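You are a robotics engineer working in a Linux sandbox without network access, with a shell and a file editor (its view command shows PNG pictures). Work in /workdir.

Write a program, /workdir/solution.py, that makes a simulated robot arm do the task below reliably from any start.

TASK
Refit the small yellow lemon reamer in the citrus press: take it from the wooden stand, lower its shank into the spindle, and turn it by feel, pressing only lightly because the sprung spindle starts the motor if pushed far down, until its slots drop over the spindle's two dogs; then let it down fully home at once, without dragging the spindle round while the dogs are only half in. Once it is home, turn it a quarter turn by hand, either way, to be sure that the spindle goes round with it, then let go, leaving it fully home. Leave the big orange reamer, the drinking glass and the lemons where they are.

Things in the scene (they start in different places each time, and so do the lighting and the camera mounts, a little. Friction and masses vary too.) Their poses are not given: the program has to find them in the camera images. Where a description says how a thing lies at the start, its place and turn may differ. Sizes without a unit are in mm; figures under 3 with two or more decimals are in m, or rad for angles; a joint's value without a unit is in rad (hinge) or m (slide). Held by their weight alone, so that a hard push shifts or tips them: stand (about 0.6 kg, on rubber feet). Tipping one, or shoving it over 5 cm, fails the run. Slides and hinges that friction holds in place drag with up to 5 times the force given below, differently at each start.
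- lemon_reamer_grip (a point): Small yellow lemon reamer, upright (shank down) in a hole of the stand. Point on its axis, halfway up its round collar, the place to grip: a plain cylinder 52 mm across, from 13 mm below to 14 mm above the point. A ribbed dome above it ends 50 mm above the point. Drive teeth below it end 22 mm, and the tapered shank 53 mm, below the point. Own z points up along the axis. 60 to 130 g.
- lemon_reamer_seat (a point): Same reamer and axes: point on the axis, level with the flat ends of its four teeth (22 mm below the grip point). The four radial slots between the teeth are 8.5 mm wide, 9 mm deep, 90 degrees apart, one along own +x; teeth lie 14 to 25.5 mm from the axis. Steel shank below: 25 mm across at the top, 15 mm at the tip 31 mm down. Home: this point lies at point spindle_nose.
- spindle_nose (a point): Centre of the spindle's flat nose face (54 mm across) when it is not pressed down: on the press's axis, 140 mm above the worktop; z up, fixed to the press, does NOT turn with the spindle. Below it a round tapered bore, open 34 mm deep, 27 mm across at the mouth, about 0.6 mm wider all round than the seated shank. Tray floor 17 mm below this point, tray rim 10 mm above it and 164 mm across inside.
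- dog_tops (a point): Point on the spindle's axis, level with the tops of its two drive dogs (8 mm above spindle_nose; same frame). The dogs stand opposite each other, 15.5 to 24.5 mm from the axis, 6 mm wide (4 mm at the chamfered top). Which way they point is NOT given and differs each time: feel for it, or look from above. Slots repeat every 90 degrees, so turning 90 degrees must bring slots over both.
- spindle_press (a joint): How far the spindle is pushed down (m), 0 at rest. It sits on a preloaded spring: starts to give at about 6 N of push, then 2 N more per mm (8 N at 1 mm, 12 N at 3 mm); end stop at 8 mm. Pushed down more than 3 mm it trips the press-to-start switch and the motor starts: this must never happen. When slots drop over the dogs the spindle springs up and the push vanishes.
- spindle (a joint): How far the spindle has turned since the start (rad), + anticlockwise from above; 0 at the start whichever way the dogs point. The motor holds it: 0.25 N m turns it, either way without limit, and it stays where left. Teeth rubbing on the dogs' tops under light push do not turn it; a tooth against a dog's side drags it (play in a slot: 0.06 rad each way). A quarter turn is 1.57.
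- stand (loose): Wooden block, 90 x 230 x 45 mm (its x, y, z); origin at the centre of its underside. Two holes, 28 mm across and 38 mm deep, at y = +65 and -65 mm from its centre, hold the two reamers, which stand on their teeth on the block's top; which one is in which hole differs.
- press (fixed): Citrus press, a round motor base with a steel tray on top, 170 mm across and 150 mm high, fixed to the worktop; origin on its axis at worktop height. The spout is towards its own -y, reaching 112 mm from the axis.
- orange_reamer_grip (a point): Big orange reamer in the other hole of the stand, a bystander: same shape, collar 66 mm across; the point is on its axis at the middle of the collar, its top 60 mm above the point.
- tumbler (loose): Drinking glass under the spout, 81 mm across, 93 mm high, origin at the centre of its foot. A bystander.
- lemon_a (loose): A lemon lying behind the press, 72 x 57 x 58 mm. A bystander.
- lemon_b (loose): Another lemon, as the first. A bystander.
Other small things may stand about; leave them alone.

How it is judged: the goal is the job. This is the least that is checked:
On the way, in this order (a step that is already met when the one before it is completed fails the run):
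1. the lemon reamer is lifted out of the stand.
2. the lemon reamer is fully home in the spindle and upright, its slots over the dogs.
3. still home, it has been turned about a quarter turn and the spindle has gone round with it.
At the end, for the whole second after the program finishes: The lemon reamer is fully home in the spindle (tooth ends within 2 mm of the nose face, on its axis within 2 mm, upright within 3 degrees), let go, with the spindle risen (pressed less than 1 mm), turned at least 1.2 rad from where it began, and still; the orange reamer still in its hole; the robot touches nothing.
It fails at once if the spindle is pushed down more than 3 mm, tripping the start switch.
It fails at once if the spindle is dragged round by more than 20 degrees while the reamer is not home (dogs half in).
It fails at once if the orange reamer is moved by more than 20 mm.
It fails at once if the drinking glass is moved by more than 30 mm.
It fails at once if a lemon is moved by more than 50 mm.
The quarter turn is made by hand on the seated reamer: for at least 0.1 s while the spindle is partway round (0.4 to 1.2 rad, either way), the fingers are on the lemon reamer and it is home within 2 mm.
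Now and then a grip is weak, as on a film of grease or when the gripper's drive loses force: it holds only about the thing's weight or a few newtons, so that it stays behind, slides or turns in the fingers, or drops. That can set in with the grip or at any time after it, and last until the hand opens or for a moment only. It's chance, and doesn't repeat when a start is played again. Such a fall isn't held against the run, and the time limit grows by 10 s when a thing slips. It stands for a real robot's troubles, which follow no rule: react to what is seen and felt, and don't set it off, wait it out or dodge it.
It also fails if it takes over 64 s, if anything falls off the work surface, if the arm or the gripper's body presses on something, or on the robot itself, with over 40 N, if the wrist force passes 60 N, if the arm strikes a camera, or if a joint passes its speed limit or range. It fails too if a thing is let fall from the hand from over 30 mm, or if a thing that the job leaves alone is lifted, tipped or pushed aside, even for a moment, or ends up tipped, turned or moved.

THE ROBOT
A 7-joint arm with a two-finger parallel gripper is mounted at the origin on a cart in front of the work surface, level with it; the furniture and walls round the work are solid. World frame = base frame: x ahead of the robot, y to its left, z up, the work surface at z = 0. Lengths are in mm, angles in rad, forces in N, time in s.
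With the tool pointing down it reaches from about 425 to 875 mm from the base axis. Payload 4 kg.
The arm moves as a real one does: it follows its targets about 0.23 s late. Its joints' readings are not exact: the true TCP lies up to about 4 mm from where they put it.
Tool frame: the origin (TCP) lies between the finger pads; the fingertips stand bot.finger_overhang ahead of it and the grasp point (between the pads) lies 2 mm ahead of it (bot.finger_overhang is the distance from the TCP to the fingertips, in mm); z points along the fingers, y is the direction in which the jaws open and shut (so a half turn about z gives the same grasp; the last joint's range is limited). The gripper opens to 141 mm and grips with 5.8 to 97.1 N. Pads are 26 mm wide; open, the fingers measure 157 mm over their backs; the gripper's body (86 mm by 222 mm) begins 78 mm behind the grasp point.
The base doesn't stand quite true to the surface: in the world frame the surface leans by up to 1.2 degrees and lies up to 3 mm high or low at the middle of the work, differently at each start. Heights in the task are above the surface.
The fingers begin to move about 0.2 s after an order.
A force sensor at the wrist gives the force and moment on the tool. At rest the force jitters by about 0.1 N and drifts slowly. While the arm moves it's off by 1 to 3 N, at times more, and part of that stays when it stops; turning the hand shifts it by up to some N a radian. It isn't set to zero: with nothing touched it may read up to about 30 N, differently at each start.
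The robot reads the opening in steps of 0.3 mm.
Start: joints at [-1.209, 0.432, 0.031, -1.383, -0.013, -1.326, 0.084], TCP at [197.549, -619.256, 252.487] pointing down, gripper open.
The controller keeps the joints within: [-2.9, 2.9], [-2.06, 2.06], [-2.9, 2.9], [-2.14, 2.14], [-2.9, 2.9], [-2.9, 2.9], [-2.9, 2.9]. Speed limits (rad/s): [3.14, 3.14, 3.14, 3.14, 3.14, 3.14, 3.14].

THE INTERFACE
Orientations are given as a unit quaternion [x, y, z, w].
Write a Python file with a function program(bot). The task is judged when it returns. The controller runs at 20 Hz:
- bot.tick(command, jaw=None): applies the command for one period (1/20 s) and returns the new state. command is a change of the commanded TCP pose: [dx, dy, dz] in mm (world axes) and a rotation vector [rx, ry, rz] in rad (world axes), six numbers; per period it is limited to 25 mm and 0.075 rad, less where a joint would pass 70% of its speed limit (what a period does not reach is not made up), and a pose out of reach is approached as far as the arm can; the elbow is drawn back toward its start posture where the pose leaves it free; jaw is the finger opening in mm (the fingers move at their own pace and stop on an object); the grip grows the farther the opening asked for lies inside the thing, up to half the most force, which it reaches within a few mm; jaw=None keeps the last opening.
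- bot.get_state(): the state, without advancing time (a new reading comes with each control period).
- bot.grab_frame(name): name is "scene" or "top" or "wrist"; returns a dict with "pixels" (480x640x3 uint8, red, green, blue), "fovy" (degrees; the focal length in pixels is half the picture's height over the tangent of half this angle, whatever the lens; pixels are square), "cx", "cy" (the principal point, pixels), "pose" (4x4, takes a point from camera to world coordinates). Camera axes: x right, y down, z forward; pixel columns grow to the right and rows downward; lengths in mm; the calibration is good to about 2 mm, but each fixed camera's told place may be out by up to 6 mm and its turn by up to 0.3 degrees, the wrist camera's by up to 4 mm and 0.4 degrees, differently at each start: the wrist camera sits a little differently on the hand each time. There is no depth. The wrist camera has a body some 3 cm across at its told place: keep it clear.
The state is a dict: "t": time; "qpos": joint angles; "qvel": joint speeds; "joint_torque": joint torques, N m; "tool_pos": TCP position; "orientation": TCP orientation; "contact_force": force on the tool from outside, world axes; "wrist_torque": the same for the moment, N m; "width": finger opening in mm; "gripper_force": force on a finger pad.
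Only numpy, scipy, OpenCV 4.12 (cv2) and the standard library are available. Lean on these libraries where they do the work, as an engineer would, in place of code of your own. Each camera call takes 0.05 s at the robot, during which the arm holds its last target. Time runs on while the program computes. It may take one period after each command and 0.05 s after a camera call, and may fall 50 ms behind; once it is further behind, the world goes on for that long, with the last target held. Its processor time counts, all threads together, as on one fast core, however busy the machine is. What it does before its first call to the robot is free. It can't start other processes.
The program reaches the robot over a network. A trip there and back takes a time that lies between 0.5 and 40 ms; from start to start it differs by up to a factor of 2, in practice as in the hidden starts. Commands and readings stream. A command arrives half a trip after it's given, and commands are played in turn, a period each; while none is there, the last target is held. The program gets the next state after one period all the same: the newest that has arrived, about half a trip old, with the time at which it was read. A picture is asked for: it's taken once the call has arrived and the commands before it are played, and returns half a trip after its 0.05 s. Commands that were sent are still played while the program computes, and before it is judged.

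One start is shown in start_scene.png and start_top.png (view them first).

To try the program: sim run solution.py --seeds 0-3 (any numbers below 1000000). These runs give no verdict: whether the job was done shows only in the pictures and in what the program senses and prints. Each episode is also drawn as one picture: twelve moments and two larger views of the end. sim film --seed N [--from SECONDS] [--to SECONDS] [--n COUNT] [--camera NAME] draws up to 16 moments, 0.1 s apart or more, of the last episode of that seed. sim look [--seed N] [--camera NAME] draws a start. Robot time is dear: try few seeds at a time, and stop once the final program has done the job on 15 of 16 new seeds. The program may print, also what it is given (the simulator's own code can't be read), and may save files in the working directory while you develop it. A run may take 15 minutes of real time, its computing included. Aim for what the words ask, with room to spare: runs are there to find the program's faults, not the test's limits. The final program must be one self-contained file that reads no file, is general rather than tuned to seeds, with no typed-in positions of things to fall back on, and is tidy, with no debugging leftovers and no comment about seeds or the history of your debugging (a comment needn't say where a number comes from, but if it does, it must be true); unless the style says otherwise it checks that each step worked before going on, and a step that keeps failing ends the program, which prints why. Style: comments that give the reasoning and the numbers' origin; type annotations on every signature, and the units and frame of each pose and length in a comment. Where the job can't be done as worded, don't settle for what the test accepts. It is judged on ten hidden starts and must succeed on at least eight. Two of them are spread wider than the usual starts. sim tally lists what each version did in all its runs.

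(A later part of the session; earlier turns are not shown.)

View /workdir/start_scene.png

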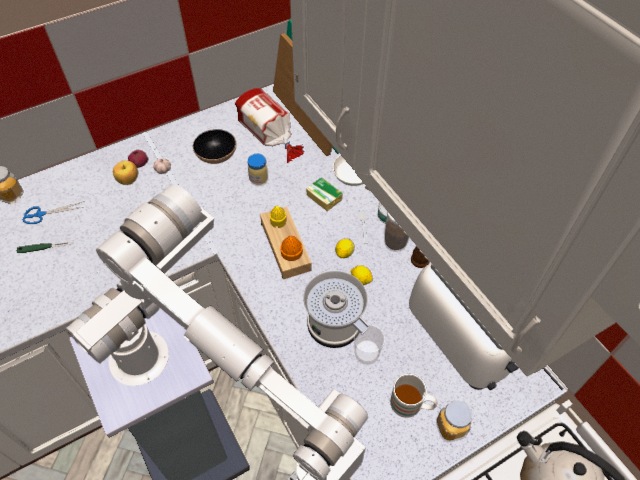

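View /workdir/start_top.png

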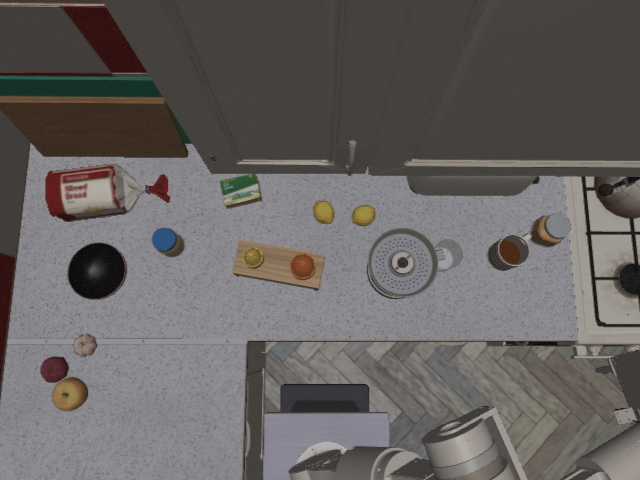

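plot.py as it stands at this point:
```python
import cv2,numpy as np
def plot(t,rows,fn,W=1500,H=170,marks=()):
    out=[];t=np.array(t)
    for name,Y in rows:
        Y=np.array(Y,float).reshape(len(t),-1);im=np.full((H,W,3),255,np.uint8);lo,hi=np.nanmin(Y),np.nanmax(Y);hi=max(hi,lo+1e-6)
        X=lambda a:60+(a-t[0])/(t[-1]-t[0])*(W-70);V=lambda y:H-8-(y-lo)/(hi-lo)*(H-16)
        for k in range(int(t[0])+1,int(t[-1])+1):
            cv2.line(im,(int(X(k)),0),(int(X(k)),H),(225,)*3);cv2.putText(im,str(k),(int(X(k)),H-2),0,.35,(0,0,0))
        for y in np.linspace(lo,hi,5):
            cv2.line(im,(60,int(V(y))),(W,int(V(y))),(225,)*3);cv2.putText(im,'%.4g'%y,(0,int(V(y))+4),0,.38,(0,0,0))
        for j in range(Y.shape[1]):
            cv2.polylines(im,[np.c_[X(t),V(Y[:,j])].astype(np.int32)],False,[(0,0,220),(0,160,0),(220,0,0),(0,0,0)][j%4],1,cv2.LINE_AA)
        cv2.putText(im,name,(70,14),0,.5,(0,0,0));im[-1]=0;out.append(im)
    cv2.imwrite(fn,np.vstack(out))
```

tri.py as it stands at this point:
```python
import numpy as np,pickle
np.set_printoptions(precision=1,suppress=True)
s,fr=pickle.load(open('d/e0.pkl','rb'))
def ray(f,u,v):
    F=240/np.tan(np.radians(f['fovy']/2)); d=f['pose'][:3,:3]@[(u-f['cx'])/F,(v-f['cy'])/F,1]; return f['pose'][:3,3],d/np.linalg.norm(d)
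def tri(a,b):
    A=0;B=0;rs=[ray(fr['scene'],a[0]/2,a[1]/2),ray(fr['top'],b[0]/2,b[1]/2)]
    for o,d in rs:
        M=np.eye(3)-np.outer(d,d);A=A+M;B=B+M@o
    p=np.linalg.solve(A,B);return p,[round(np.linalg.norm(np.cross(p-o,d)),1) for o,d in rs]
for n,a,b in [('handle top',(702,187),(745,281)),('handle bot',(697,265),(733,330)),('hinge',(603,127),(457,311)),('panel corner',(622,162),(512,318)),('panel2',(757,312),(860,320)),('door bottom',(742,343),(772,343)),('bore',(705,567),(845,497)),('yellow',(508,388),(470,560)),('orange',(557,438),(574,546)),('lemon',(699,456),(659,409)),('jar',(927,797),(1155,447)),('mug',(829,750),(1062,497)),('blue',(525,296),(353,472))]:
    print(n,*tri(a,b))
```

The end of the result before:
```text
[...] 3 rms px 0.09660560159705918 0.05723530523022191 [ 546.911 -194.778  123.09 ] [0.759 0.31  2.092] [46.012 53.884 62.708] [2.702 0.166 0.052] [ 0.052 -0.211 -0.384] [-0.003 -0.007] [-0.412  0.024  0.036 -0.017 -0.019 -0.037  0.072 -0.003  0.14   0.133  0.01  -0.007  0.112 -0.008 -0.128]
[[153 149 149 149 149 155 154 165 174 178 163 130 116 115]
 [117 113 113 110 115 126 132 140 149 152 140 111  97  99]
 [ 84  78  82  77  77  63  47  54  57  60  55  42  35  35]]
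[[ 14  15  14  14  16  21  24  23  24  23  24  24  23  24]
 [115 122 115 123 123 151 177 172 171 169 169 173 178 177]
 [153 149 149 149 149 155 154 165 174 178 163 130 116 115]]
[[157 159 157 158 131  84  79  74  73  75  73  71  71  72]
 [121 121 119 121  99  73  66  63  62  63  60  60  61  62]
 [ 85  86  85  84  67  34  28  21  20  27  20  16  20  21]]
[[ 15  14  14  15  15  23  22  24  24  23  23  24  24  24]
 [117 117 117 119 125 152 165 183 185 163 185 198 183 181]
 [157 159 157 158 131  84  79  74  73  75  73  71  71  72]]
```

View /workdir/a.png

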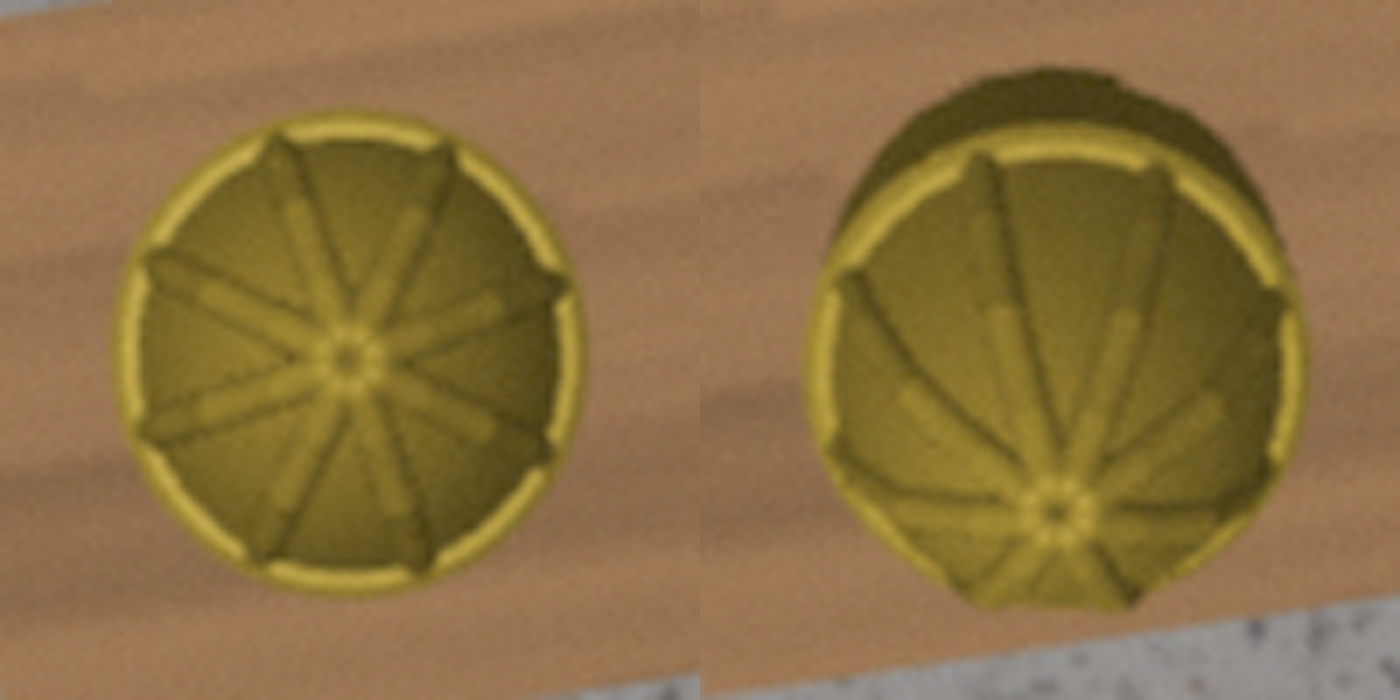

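```bash
cd /workdir; cat > base.py <<'E'
from __future__ import annotations

from dataclasses import dataclass
from typing import Any

import cv2
import numpy as np
from scipy import ndimage
from scipy.optimize import least_squares
from scipy.spatial.transform import Rotation

cv2.setNumThreads(1)
Array = np.ndarray
UP = np.array([0.0, 0.0, 1.0])
DT = 0.05
COLLAR_RADIUS = 26.0
COLLAR_TOP = 14.0
SEAT_DEPTH = 22.0
STAND_HEIGHT = 45.0
NOSE_HEIGHT = 140.0
TRAY_DEPTH = 17.0
HOLE_RINGS = np.array([46.0, 53.9, 62.7])
HOLE_STEP = 2 * np.pi / 30


class StepFailed(Exception):
    pass


@dataclass
class View:
    pixels: Array
    focal: float
    centre: Array
    pos: Array
    rot: Array

    @staticmethod
    def of(frame: dict[str, Any]) -> View:
        pose = np.asarray(frame["pose"])
        focal = frame["pixels"].shape[0] / 2 / np.tan(np.radians(frame["fovy"]) / 2)
        return View(frame["pixels"], focal, np.array([frame["cx"], frame["cy"]]), pose[:3, 3], pose[:3, :3])

    def corrected(self, mount: Array) -> View:
        return View(self.pixels, self.focal, self.centre, self.pos + self.rot @ mount[:3],
                    self.rot @ Rotation.from_rotvec(mount[3:]).as_matrix())

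    def project(self, points: Array) -> Array:
        local = (points - self.pos) @ self.rot
        return self.centre + self.focal * local[..., :2] / local[..., 2:]

    def on_plane(self, uv: Array, height: float) -> Array:
        flat = (uv - self.centre) / self.focal
        rays = flat @ self.rot[:, :2].T + self.rot[:, 2]
        return self.pos + rays * (height - self.pos[2]) / rays[..., 2:]

    def grey(self) -> Array:
        return cv2.cvtColor(self.pixels, cv2.COLOR_RGB2GRAY).astype(np.float32)


def sample(image: Array, uv: Array) -> Array:
    return cv2.remap(image, uv.astype(np.float32), None, cv2.INTER_LINEAR, borderMode=cv2.BORDER_REPLICATE)


def circle(angles: Array) -> Array:
    return np.stack([np.cos(angles), np.sin(angles), np.zeros_like(angles)], axis=-1)


def balanced(view: View) -> Array:
    rgb = view.pixels.astype(np.float32)
    few = rgb[:330:6, ::6].reshape(-1, 3)
    few = few[few.min(axis=1) > np.maximum(0.65 * few.max(axis=1), 30)]
    light = np.median(few / few.mean(axis=1, keepdims=True), axis=0)
    return cv2.transform(rgb, np.diag(1 / light))


def colour_masks(view: View) -> tuple[Array, Array]:
    hsv = cv2.cvtColor(cv2.GaussianBlur(balanced(view), (3, 3), 0), cv2.COLOR_RGB2HSV)
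    return cv2.inRange(hsv, (40, 0.3, 20), (72, 1, 999)), cv2.inRange(hsv, (5, 0.22, 20), (40, 1, 999))


def find_reamer(top: View) -> Array:
    yellow, wood = colour_masks(top)
    count, _, stats, centres = cv2.connectedComponentsWithStats(yellow)
    best, found = 0.5, None
    for area, uv in zip(stats[1:, cv2.CC_STAT_AREA], centres[1:]):
        point = top.on_plane(uv, STAND_HEIGHT + SEAT_DEPTH + 5)
        expected = np.pi * (COLLAR_RADIUS * top.focal / np.linalg.norm(point - top.pos)) ** 2
        if 0.35 < area / expected < 2:
            ring = top.project(point + 37 * circle(np.linspace(0, 2 * np.pi, 36)))
            share = sample(wood, ring[None]).mean() / 255
            if share > best:
                best, found = share, point - 5 * UP
    if found is None:
        raise StepFailed("no yellow reamer is seen on the wooden stand")
    return found


def find_press(top: View) -> Array:
    cell = 2.0
    x, y = np.meshgrid(np.arange(250, 900, cell), np.arange(-700, 700, cell))
    grid = np.dstack([x, y, np.full_like(x, NOSE_HEIGHT + 10)])
    plan = cv2.GaussianBlur(np.log(sample(top.grey(), top.project(grid)) + 10), (0, 0), 1.0)
    gx, gy = cv2.Sobel(plan, cv2.CV_32F, 1, 0), cv2.Sobel(plan, cv2.CV_32F, 0, 1)
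    power = gx * gx + gy * gy + 0.15 ** 2
    u, v = np.meshgrid(*2 * [np.arange(-44, 45) * cell])
    radius, angle = np.hypot(u, v), np.arctan2(v, u)
    score = np.zeros_like(plan)
    band = sum(b / b.sum() for b in ((radius > 83) & (radius < 88), (radius > 8) & (radius < 34))) / 2
    score += cv2.filter2D((gx * gx - gy * gy) / power, -1, band * np.cos(2 * angle))
    score += cv2.filter2D(2 * gx * gy / power, -1, band * np.sin(2 * angle))
    _, peak, _, (col, row) = cv2.minMaxLoc(score)
    s2 = score.copy(); cv2.circle(s2, (col, row), 15, 0, -1); find_press.dbg = (peak, s2.max())
    return grid[row, col] - 10 * UP


def tray_holes(view: View, nose: Array) -> tuple[Array, Array, Array]:
    grey = view.grey()
    steel = cv2.morphologyEx(cv2.GaussianBlur(grey, (0, 0), 0.7), cv2.MORPH_CLOSE, np.ones((9, 9)))
    dark = 1 - grey / np.maximum(steel, 1) - 0.25
    floor = nose - TRAY_DEPTH * UP
    region = np.zeros(grey.shape, np.uint8)
    cv2.fillConvexPoly(region, top_int(view.project(floor + 80 * circle(np.linspace(0, 2 * np.pi, 36)))), 1)
    count, labels, stats, _ = cv2.connectedComponentsWithStats((dark > 0) * region)
    rows, cols = np.nonzero(labels)
    mass, su, sv = (np.bincount(labels[rows, cols], dark[rows, cols] * w, count) for w in (1, cols, rows))
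    keep = (mass > 0.6) & (stats[:, 2:4].max(axis=1) < 9) & (stats[:, 4] > 4)
    uv = np.c_[su[keep], sv[keep]] / mass[keep, None]
    if len(uv) < 40:
        raise StepFailed("the tray's holes are not seen")
    flat = view.on_plane(uv, floor[2])[:, :2]

    def misfit(centre: Array, scale: float = 1.0) -> Array:
        radius = np.linalg.norm(flat - centre[..., None, :], axis=-1)
        return np.abs(scale * radius[..., None] - HOLE_RINGS)

    trials = floor[:2] + np.mgrid[-18:19:1.5, -18:19:1.5].reshape(2, -1).T
    start = trials[np.minimum(misfit(trials).min(axis=-1) ** 2, 9).sum(axis=1).argmin()]
    fit = least_squares(lambda p: misfit(p[:2], p[2]).min(axis=-1), np.r_[start, 1], loss="cauchy", f_scale=0.5).x
    off = misfit(fit[:2], fit[2])
    ring = off.argmin(axis=1)
    stagger = (ring == 1) * HOLE_STEP / 2
    angle = np.arctan2(*(flat - fit[:2]).T[::-1]) - stagger
    phase = np.angle(np.exp(30j * angle).sum()) / 30
    ideal = phase + np.round((angle - phase) / HOLE_STEP) * HOLE_STEP
    good = (off.min(axis=1) < 1.2) & (np.abs(angle - ideal) < 0.025)
    if good.sum() < 40:
        raise StepFailed("the tray's holes do not form the three rings")
    return uv[good], (HOLE_RINGS[ring, None] * circle(ideal + stagger))[good] - TRAY_DEPTH * UP


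def survey_press(views: list[View], rough: Array) -> tuple[Array, Rotation, Array]:
    holes = [tray_holes(view, rough) for view in views]
    spread = np.r_[[20] * 2, 3, [0.015] * 2, [2.5] * 3, [0.004] * 3, np.tile([0.2] * 3 + [0.01], len(views))]

    def residuals(scaled: Array) -> Array:
        p = scaled * spread
        errors = [scaled]
        for view, (uv, model), own in zip(views, holes, p[11:].reshape(-1, 4)):
            world = rough + p[:3] + own[:3] + Rotation.from_rotvec([p[3], p[4], own[3]]).apply(model)
            errors.append((view.corrected(p[5:11]).project(world) - uv).ravel() / 0.2)
        return np.concatenate(errors)

    fit = least_squares(residuals, np.zeros(len(spread)), method="lm")
    p = fit.x * spread
    survey_press.dbg = ([len(h[0]) for h in holes], fit.fun.std() * .2, p[11:])
    return rough + p[:3], Rotation.from_rotvec([p[3], p[4], 0]), p[5:11]


def top_int(a): return a.astype(np.int32)


def locate_reamer(view: View, guess: Array, lean: Rotation, height_spread: float) -> Array | None:
    yellow, _ = colour_masks(view)
    yellow = cv2.morphologyEx(yellow, cv2.MORPH_OPEN, np.ones((3, 3)))
    contours, _ = cv2.findContours(yellow, cv2.RETR_EXTERNAL, cv2.CHAIN_APPROX_NONE)
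    size = COLLAR_RADIUS * view.focal / np.linalg.norm(guess - view.pos)
    middle = view.project(guess)
    blobs = [c[:, 0] for c in contours if cv2.contourArea(c) > 1.2 * size ** 2]
    if not blobs:
        return None
    blob = min(blobs, key=lambda c: np.linalg.norm(c.mean(axis=0) - middle))
    ring = circle(np.linspace(0, 2 * np.pi, 90, endpoint=False))
    body = lean.apply(np.vstack([r * ring + z * UP for r, z in ((26, 13.5), (26, -13), (25.5, -22))]))
    normals = circle(np.radians(np.arange(-195, 16, 5)))[:, :2]
    reach = (blob @ normals.T).max(axis=0)

    def residuals(p: Array) -> Array:
        model = (view.project(p + body) @ normals.T).max(axis=0)
        return np.r_[(model - reach), (p[2] - guess[2]) / height_spread]
    fit = least_squares(residuals, guess, loss="soft_l1")
    locate_reamer.dbg = fit.fun
    return fit.x
E
cat > an2.py <<'E'
from base import *
import pickle,time
np.set_printoptions(precision=2,suppress=True,linewidth=170)
s,fr=pickle.load(open('d/e0.pkl','rb'));ims=[]
for k in [1,2,3]+list(range(6,26)):
    v=View.of(dict(fr['top'],pixels=cv2.imread(f'pics/look_{k}.png')[...,::-1].copy()));t=time.process_time()
    print(k,find_reamer(v),find_press(v),np.array(find_press.dbg),round(time.process_time()-t,3))
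log,sh=pickle.load(open('d/e1.pkl','rb'));V=[View.of(f['wrist']) for s,f in sh]
rough=find_press(View.of(fr['top']));print(rough)
for ix in ([3,4],[2,3],[2,4],[0,1,2,3,4]):
    t=time.process_time();n,l,m=survey_press([V[i] for i in ix],rough);print(n,np.degrees(l.as_rotvec()),m[:3],np.degrees(m[3:]),survey_press.dbg,time.process_time()-t)
g=find_reamer(View.of(fr['top']));print(g, (n+l.apply(np.r_[(g-n)[:2],-73])))
for v in V[5:]:
    t=time.process_time();print(locate_reamer(v.corrected(m),g,l,30),locate_reamer.dbg.std(),time.process_time()-t)
print(locate_reamer.dbg)
E
OMP_NUM_THREADS=1 python3 an2.py
```

```text
1 [458.43 192.06  67.  ] [ 472. -144.  140.] [0.78 0.33] 0.036
2 [516.28  46.32  67.  ] [ 552. -238.  140.] [0.66 0.55] 0.028
3 [475.88  37.17  67.  ] [ 460. -258.  140.] [0.76 0.44] 0.026
6 [443.01 311.48  67.  ] [522. -82. 140.] [0.75 0.44] 0.026
7 [434.14 195.73  67.  ] [ 512. -154.  140.] [0.72 0.47] 0.027
8 [536.61 199.31  67.  ] [ 536. -176.  140.] [0.69 0.36] 0.027
9 [479.76 221.48  67.  ] [ 526. -118.  140.] [0.75 0.48] 0.026
10 [421.38 281.86  67.  ] [466. -36. 140.] [0.78 0.43] 0.025
11 [459.22 318.93  67.  ] [546. -64. 140.] [0.72 0.36] 0.026
12 [426.2  213.26  67.  ] [ 510. -218.  140.] [0.71 0.35] 0.025
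13 [477.97 233.9   67.  ] [ 450. -182.  140.] [0.66 0.37] 0.026
14 [523.64 233.81  67.  ] [510. -80. 140.] [0.69 0.44] 0.025
15 [471.53 119.07  67.  ] [484. -80. 140.] [0.78 0.34] 0.026
16 [452.68 149.15  67.  ] [ 530. -154.  140.] [0.74 0.43] 0.026
17 [550.33 214.51  67.  ] [ 542. -154.  140.] [0.71 0.37] 0.026
18 [471.2  280.06  67.  ] [500. -96. 140.] [0.74 0.38] 0.026
19 [418.86 205.71  67.  ] [ 474. -206.  140.] [0.73 0.32] 0.027
20 [497.91 317.45  67.  ] [514. -82. 140.] [0.75 0.42] 0.026
21 [480.1 177.6  67. ] [ 512. -160.  140.] [0.71 0.33] 0.026
22 [512.53 317.77  67.  ] [522. -70. 140.] [0.64 0.25] 0.027
23 [476.93 339.94  67.  ] [506. -84. 140.] [0.73 0.32] 0.027
24 [461.17 338.9   67.  ] [486. -92. 140.] [0.71 0.42] 0.026
25 [470.69 177.65  67.  ] [514. -46. 140.] [0.68 0.35] 0.027
[ 550. -192.  140.]
[ 546.98 -194.77  139.01] [0.73 0.28 0.  ] [-3.13 -0.31 -0.79] [-0.02  0.27  0.09] ([90, 90], np.float64(0.126554067456403), array([ 0.01, -0.  , -0.08, -0.  , -0.01,  0.  ,  0.08, -0.  ])) 0.02635483000000005
[ 547.06 -194.75  138.92] [0.81 0.27 0.  ] [-2.83 -0.26 -0.84] [0.01 0.21 0.06] ([90, 90], np.float64(0.10366727466670717), array([-0.02, -0.01, -0.01, -0.  ,  0.02,  0.01,  0.  , -0.  ])) 0.02326350899999996
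[ 546.82 -194.85  139.02] [0.85 0.17 0.  ] [-2.47 -0.27 -0.77] [-0.03  0.15  0.05] ([90, 90], np.float64(0.10344017553789281), array([ 0.02, -0.01, -0.12, -0.  , -0.02,  0.01,  0.12, -0.  ])) 0.021496908000000037
[ 546.97 -194.88  138.91] [0.69 0.22 0.  ] [-3.08 -0.07 -0.81] [0.03 0.28 0.33] ([90, 90, 90, 90, 90], np.float64(0.09752182930447587), array([-0.04,  0.39, -0.18, -0.  ,  0.03, -0.04, -0.02, -0.01, -0.02, -0.09,  0.01, -0.01,  0.08, -0.12,  0.07, -0.01, -0.05, -0.13,  0.12, -0.  ])) 0.06730930600000007
[481.51 267.05  67.  ] [481.24 267.89  71.74]
[473.82 263.92  68.74] 0.16379289109324188 0.00589066199999988
[472.25 263.72  68.8 ] 0.2578855883242315 0.004918271999999835
[472.4  263.67  69.76] 0.2678400930151956 0.005719532000000083
[474.1  262.05  69.65] 0.24139708981735727 0.0051506820000000175
[472.51 263.51  69.91] 0.2543529457881012 0.0054321120000000445
[472.62 263.34  70.69] 0.29807885019291624 0.005633361999999975
[ 0.29  0.08  0.11  0.45 -0.12 -0.38 -0.69 -0.35 -0.21  0.03  0.1   0.13  0.47 -0.   -0.19 -0.08  0.08 -0.13 -0.23 -0.08  0.02  0.21 -0.09 -0.02  0.03  0.27  0.83  0.27
  0.01  0.04  0.37  0.02 -0.04 -0.15 -0.24 -0.83 -0.49 -0.27 -0.2  -0.03  0.09  0.3   0.4   0.12]
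```

```bash
cd /workdir; python3 - <<'E'
s=open('base.py').read()
i=s.index("    reach = (blob @ normals.T)")
s=s[:i]+'''    edge = blob[(blob @ normals.T).argmax(axis=0)]
    steps = np.linspace(-1.5, 2.5, 17)
    rgb = sample(view.pixels.astype(np.float32), edge[:, None] + steps[:, None] * normals[:, None])
    contrast = rgb[:, :1] - rgb[:, -1:]
    cover = np.clip(((rgb - rgb[:, -1:]) * contrast).sum(axis=2) / ((contrast ** 2).sum(axis=2) + 1), 0, 1)
    reach = (edge * normals).sum(axis=1) + steps[0] + np.trapezoid(cover, steps)

    def residuals(p: Array) -> Array:
        model = (view.project(p + body) @ normals.T).max(axis=0)
        return np.r_[(model - reach), (p[2] - guess[2]) / height_spread]
    fit = least_squares(residuals, guess, loss="soft_l1", f_scale=0.3)
    locate_reamer.dbg = fit.fun
    return fit.x
'''
open('base.py','w').write(s)
E
OMP_NUM_THREADS=1 python3 an2.py | tail -9
cat base.py > e2.py; cat >> e2.py <<'E'
import pickle
def down(yaw): return Rotation.from_euler('z',yaw)*Rotation.from_euler('x',np.pi)
def program(bot):
    Rot=Rotation
    np.set_printoptions(precision=3,suppress=True)
    s=bot.get_state(); log=[]; shots=[]
    P=np.array([197.549, -619.256, 252.487]); R=Rot.from_rotvec([-.001,-.005,-.004])*Rot.from_quat(s['orientation'])
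    def tick(p,r,jaw=None):
        nonlocal P,R,s
        s=bot.tick(np.r_[p-P,(r*R.inv()).as_rotvec()],jaw); P=np.array(p,float);R=r; log.append((P,R.as_quat(),s))
    def move(p,r,jaw=None,v=300,w=1.0,hold=12):
        p=np.array(p,float);p0=P.copy();r0=R;rv=(r*R.inv()).as_rotvec()
        T=max(1.5*np.linalg.norm(p-p0)/v,1.5*np.linalg.norm(rv)/w,0.6);n=int(T*20)+1
        for i in range(1,n+1):
            u=i/n;u=u*u*(3-2*u);tick(p0+u*(p-p0),Rot.from_rotvec(u*rv)*r0,jaw)
        for i in range(hold): tick(P,R)
        print(round(s['t'],2),P,s['tool_pos']-P,s['contact_force'],s['width'],s['gripper_force'])
    def shot(*names):
        shots.append((s,{n:bot.grab_frame(n) for n in names}))
    L=Rot.from_rotvec(np.radians([.73,.25,0]));N=np.array([546.95,-194.8,139]);G=np.array([473.8,263.7,69.5]);ax=L.apply(UP)
    move([430,-200,250],down(0),80,hold=0);move(G+[0,0,100],L*down(0));move(G,L*down(0));shot('wrist')
    move(G,L*down(0),40);shot('wrist');move(G+60*ax,L*down(0));shot('wrist')
    move([480,100,215],L*down(0),hold=0);move(N+75*ax,L*down(0),hold=20);shot('wrist','scene','top')
    F0=np.mean([l[2]['contact_force'] for l in log[-6:]],0)
    for i in range(200):
        h=(P-N)@ax
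        if np.linalg.norm(s['contact_force']-F0)>4 or h<22: break
        tick(P-ax*(1 if h>37 else .15),R)
    print('touch',s['t'],h,(s['tool_pos']-N)@ax)
    for i in range(30): tick(P,R)
    shot('wrist')
    for d in ([1,0,0],[0,1,0]):
        for k in [1]*20+[-1]*40+[1]*20: tick(P+.2*k*np.array(d),R)
    for i in range(10): tick(P,R)
    print('turn',s['t']);y=0
    for i in range(130):
        y+=.015;tick(P,L*down(y))
    for i in range(30): tick(P,R)
    shot('wrist')
    for i in range(130):
        y-=.015;tick(P,L*down(y))
    for i in range(30): tick(P,R)
    pickle.dump((log,shots,F0),open('d/e2.pkl','wb'))
E
sim run e2.py --seeds 0; python3 -c "
import cv2,numpy as np,pickle
from plot import plot
from scipy.spatial.transform import Rotation as R
log,sh,F0=pickle.load(open('d/e2.pkl','rb'))
print([(round(l[2]['t'],2),round(l[2]['width'],1),round(l[2]['gripper_force'],1)) for l in log if 7<l[2]['t']<9])
log=[l for l in log if l[2]['t']>12 and l[0][2]<177 and l[0][1]<0]
t=[l[2]['t'] for l in log];P=np.array([l[0] for l in log]);g=lambda k:np.array([l[2][k] for l in log])
er=np.clip((R.from_quat(g('orientation'))*R.from_quat([l[1] for l in log]).inv()).as_rotvec(),-.02,.02)
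plot(t,[('xyz'[k],np.c_[P[:,k],g('tool_pos')[:,k]]) for k in range(3)]+[('rot',er),('Fxy',(g('contact_force')-F0)[:,:2]),('Fz',(g('contact_force')-F0)[:,2]),('T',g('wrist_torque')-g('wrist_torque')[0]),('Tz',(g('wrist_torque')-g('wrist_torque')[0])[:,2])],'a.png')
"
```

View /workdir/a.png

```text
[481.51 267.05  67.  ] [481.24 267.89  71.74]
[473.88 263.79  68.18] 0.23499313997119212 0.005819172000000039
[472.58 263.73  67.13] 0.4008539507847796 0.005681891999999911
[472.75 263.65  68.97] 0.3505630197290296 0.006577663000000067
[474.03 262.46  70.06] 0.2812007921297159 0.0059202019999999855
[472.87 263.48  69.16] 0.30180840367251077 0.006348863000000149
[473.05 263.31  70.72] 0.2565024397977927 0.006265721999999974
[ 0.27  0.11  0.2   0.39 -0.11 -0.3  -0.47 -0.49 -0.2   0.04 -0.2  -0.11  0.33 -0.1  -0.25 -0.1   0.06 -0.13 -0.02  0.15  0.16  0.34  0.15  0.21 -0.03  0.18  0.71  0.22
 -0.08 -0.08  0.09  0.02 -0.11 -0.26 -0.31 -0.77 -0.23 -0.15 -0.   -0.02  0.08  0.16  0.14  0.12]
seed 0: ran (45.96 s)
  peaks (forces smoothed over 0.04 s; joint_speed as a share of its limit): {'wrist_N': 10.55, 'joint_speed': 0.26}
  printed:
    2.38 [ 430. -200.  250.] [ -7.884 -13.723   1.156] [  3.516   9.995 -18.347] 80.157 0.0
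    5.38 [473.8 263.7 169.5] [ 0.335 -0.437  0.017] [  3.801   9.912 -17.764] 80.157 0.0
    6.63 [473.8 263.7  69.5] [-0.271 -0.318  0.198] [  3.536  10.055 -17.772] 80.157 0.0
    7.97 [473.8 263.7  69.5] [-0.023  0.019 -0.022] [  3.708   9.966 -19.045] 51.356 48.54964077472687
    9.31 [474.062 262.936 129.495] [-0.089 -0.04  -0.214] [  3.668   9.572 -18.893] 51.356 48.54992866516113
    10.34 [480. 100. 215.] [ -2.322  28.767 -16.783] [  3.412   9.133 -19.125] 51.356 48.54958713054657
    12.89 [ 547.277 -195.756  213.993] [ 1.434  0.05  -0.64 ] [  3.899   9.675 -18.928] 51.356 48.550225496292114
    touch 18.45 25.95000000000041 27.41495915785806
    turn 28.5417
seed 0 drawn, picture: /workdir/pics/film_3_0.png
1 run
[(7.02, 75.3, 0.0), (7.07, 69.1, 0.0), (7.12, 62.5, 0.0), (7.17, 55.2, 0.0), (7.22, 51.4, 48.6), (7.27, 51.4, 48.5), (7.32, 51.4, 48.5), (7.37, 51.4, 48.5), (7.42, 51.4, 48.5), (7.47, 51.4, 48.5), (7.52, 51.4, 48.5), (7.57, 51.4, 48.5), (7.62, 51.4, 48.6), (7.67, 51.4, 48.5), (7.72, 51.4, 48.5), (7.77, 51.4, 48.5), (7.82, 51.4, 48.5), (7.87, 51.4, 48.6), (7.92, 51.4, 48.6), (7.97, 51.4, 48.5), (8.11, 51.4, 48.5), (8.16, 51.4, 48.5), (8.21, 51.4, 48.5), (8.26, 51.4, 48.5), (8.31, 51.4, 48.6), (8.36, 51.4, 48.5), (8.41, 51.4, 48.6), (8.46, 51.4, 48.5), (8.51, 51.4, 48.6), (8.56, 51.4, 48.5), (8.61, 51.4, 48.5), (8.66, 51.4, 48.5), (8.71, 51.4, 48.6), (8.76, 51.4, 48.6), (8.81, 51.4, 48.6), (8.86, 51.4, 48.6), (8.91, 51.4, 48.5), (8.96, 51.4, 48.5)]
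```

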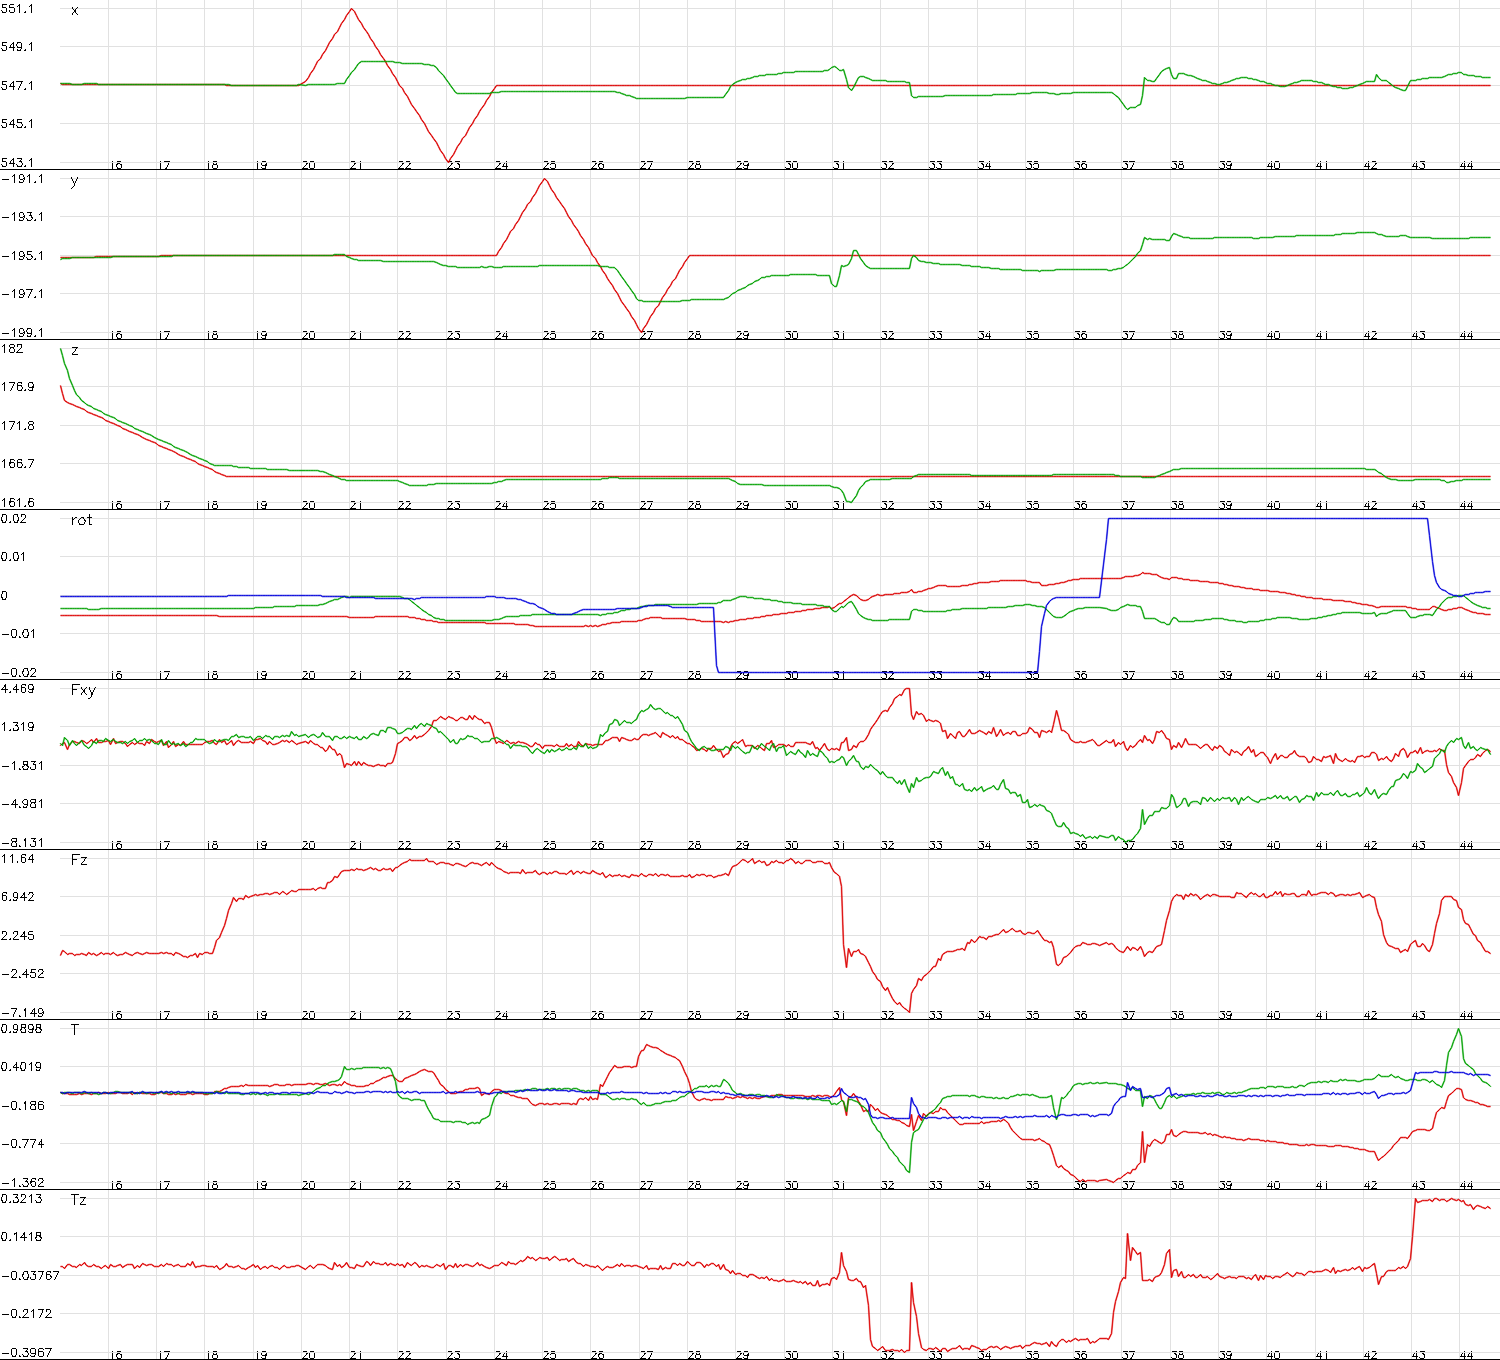

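```bash
cd /workdir; python3 -c "
import cv2,numpy as np,pickle
log,sh,F0=pickle.load(open('d/e2.pkl','rb'))
s,f=sh[3];print(s['tool_pos'])
z=lambda a,k:cv2.resize(a[...,::-1],None,fx=k,fy=k,interpolation=cv2.INTER_CUBIC)
a=np.hstack([z(f['scene']['pixels'][70:270,270:470],4),z(f['top']['pixels'][100:300,330:530],4)])
b=np.hstack([z(sh[i][1]['wrist']['pixels'][190:390,215:415],2) for i in (2,3,4,5)])
cv2.imwrite('a.png',np.vstack([a,b]))"
```

View /workdir/a.png

```text
[ 548.7111341  -195.70529924  213.3533005 ]
```

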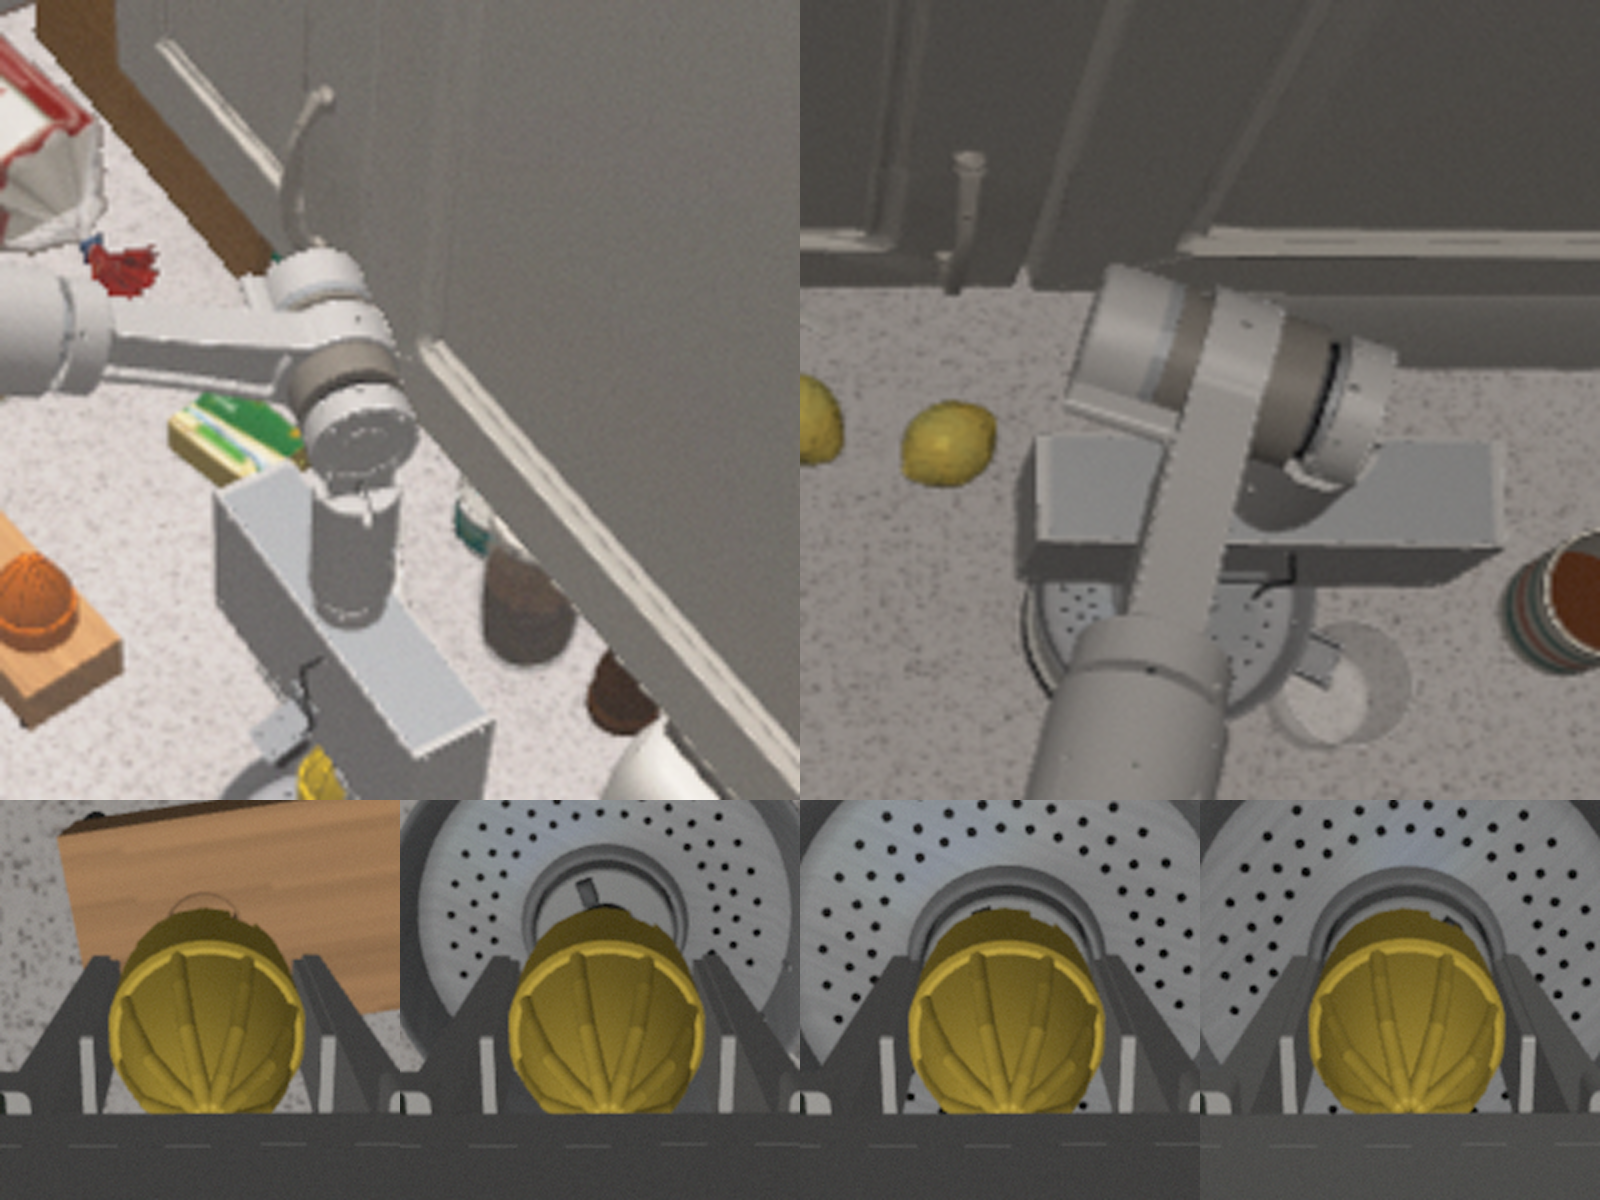

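```bash
cd /workdir; cat >> tri.py <<'E'
p=tri((719.5,299.5),(883.5,361.5));print('wrist dot',p)
o,d=ray(fr['top'],408,166);print('front corner',o+d*(p[0][2]-25-o[2])/d[2])
o,d=ray(fr['top'],441,174);print('front mid',o+d*(p[0][2]-25-o[2])/d[2])
for u,v in [(283,180),(288,225),(300,245),(318,240),(322,97)]:
  o,d=ray(fr['scene'],270+u/4,70+v/4);print('handle',o+d*(-40-o[1])/d[1])
o,d=ray(fr['top'],386,172);print('door bottom',o+d*(630-o[0])/d[0])
E
python3 tri.py | tail -9
```

```text
wrist dot (array([ 578.5, -152.6,  597.3]), [np.float64(1.3), np.float64(1.3)])
front corner [ 612.5 -104.   572.3]
front mid [ 598.8 -157.4  572.3]
handle [599.4 -40.  596.3]
handle [603.2 -40.  560.5]
handle [611.6 -40.  540.6]
handle [623.9 -40.  538.3]
handle [623.8 -40.  644.4]
door bottom [630.  -76.5 486.6]
```

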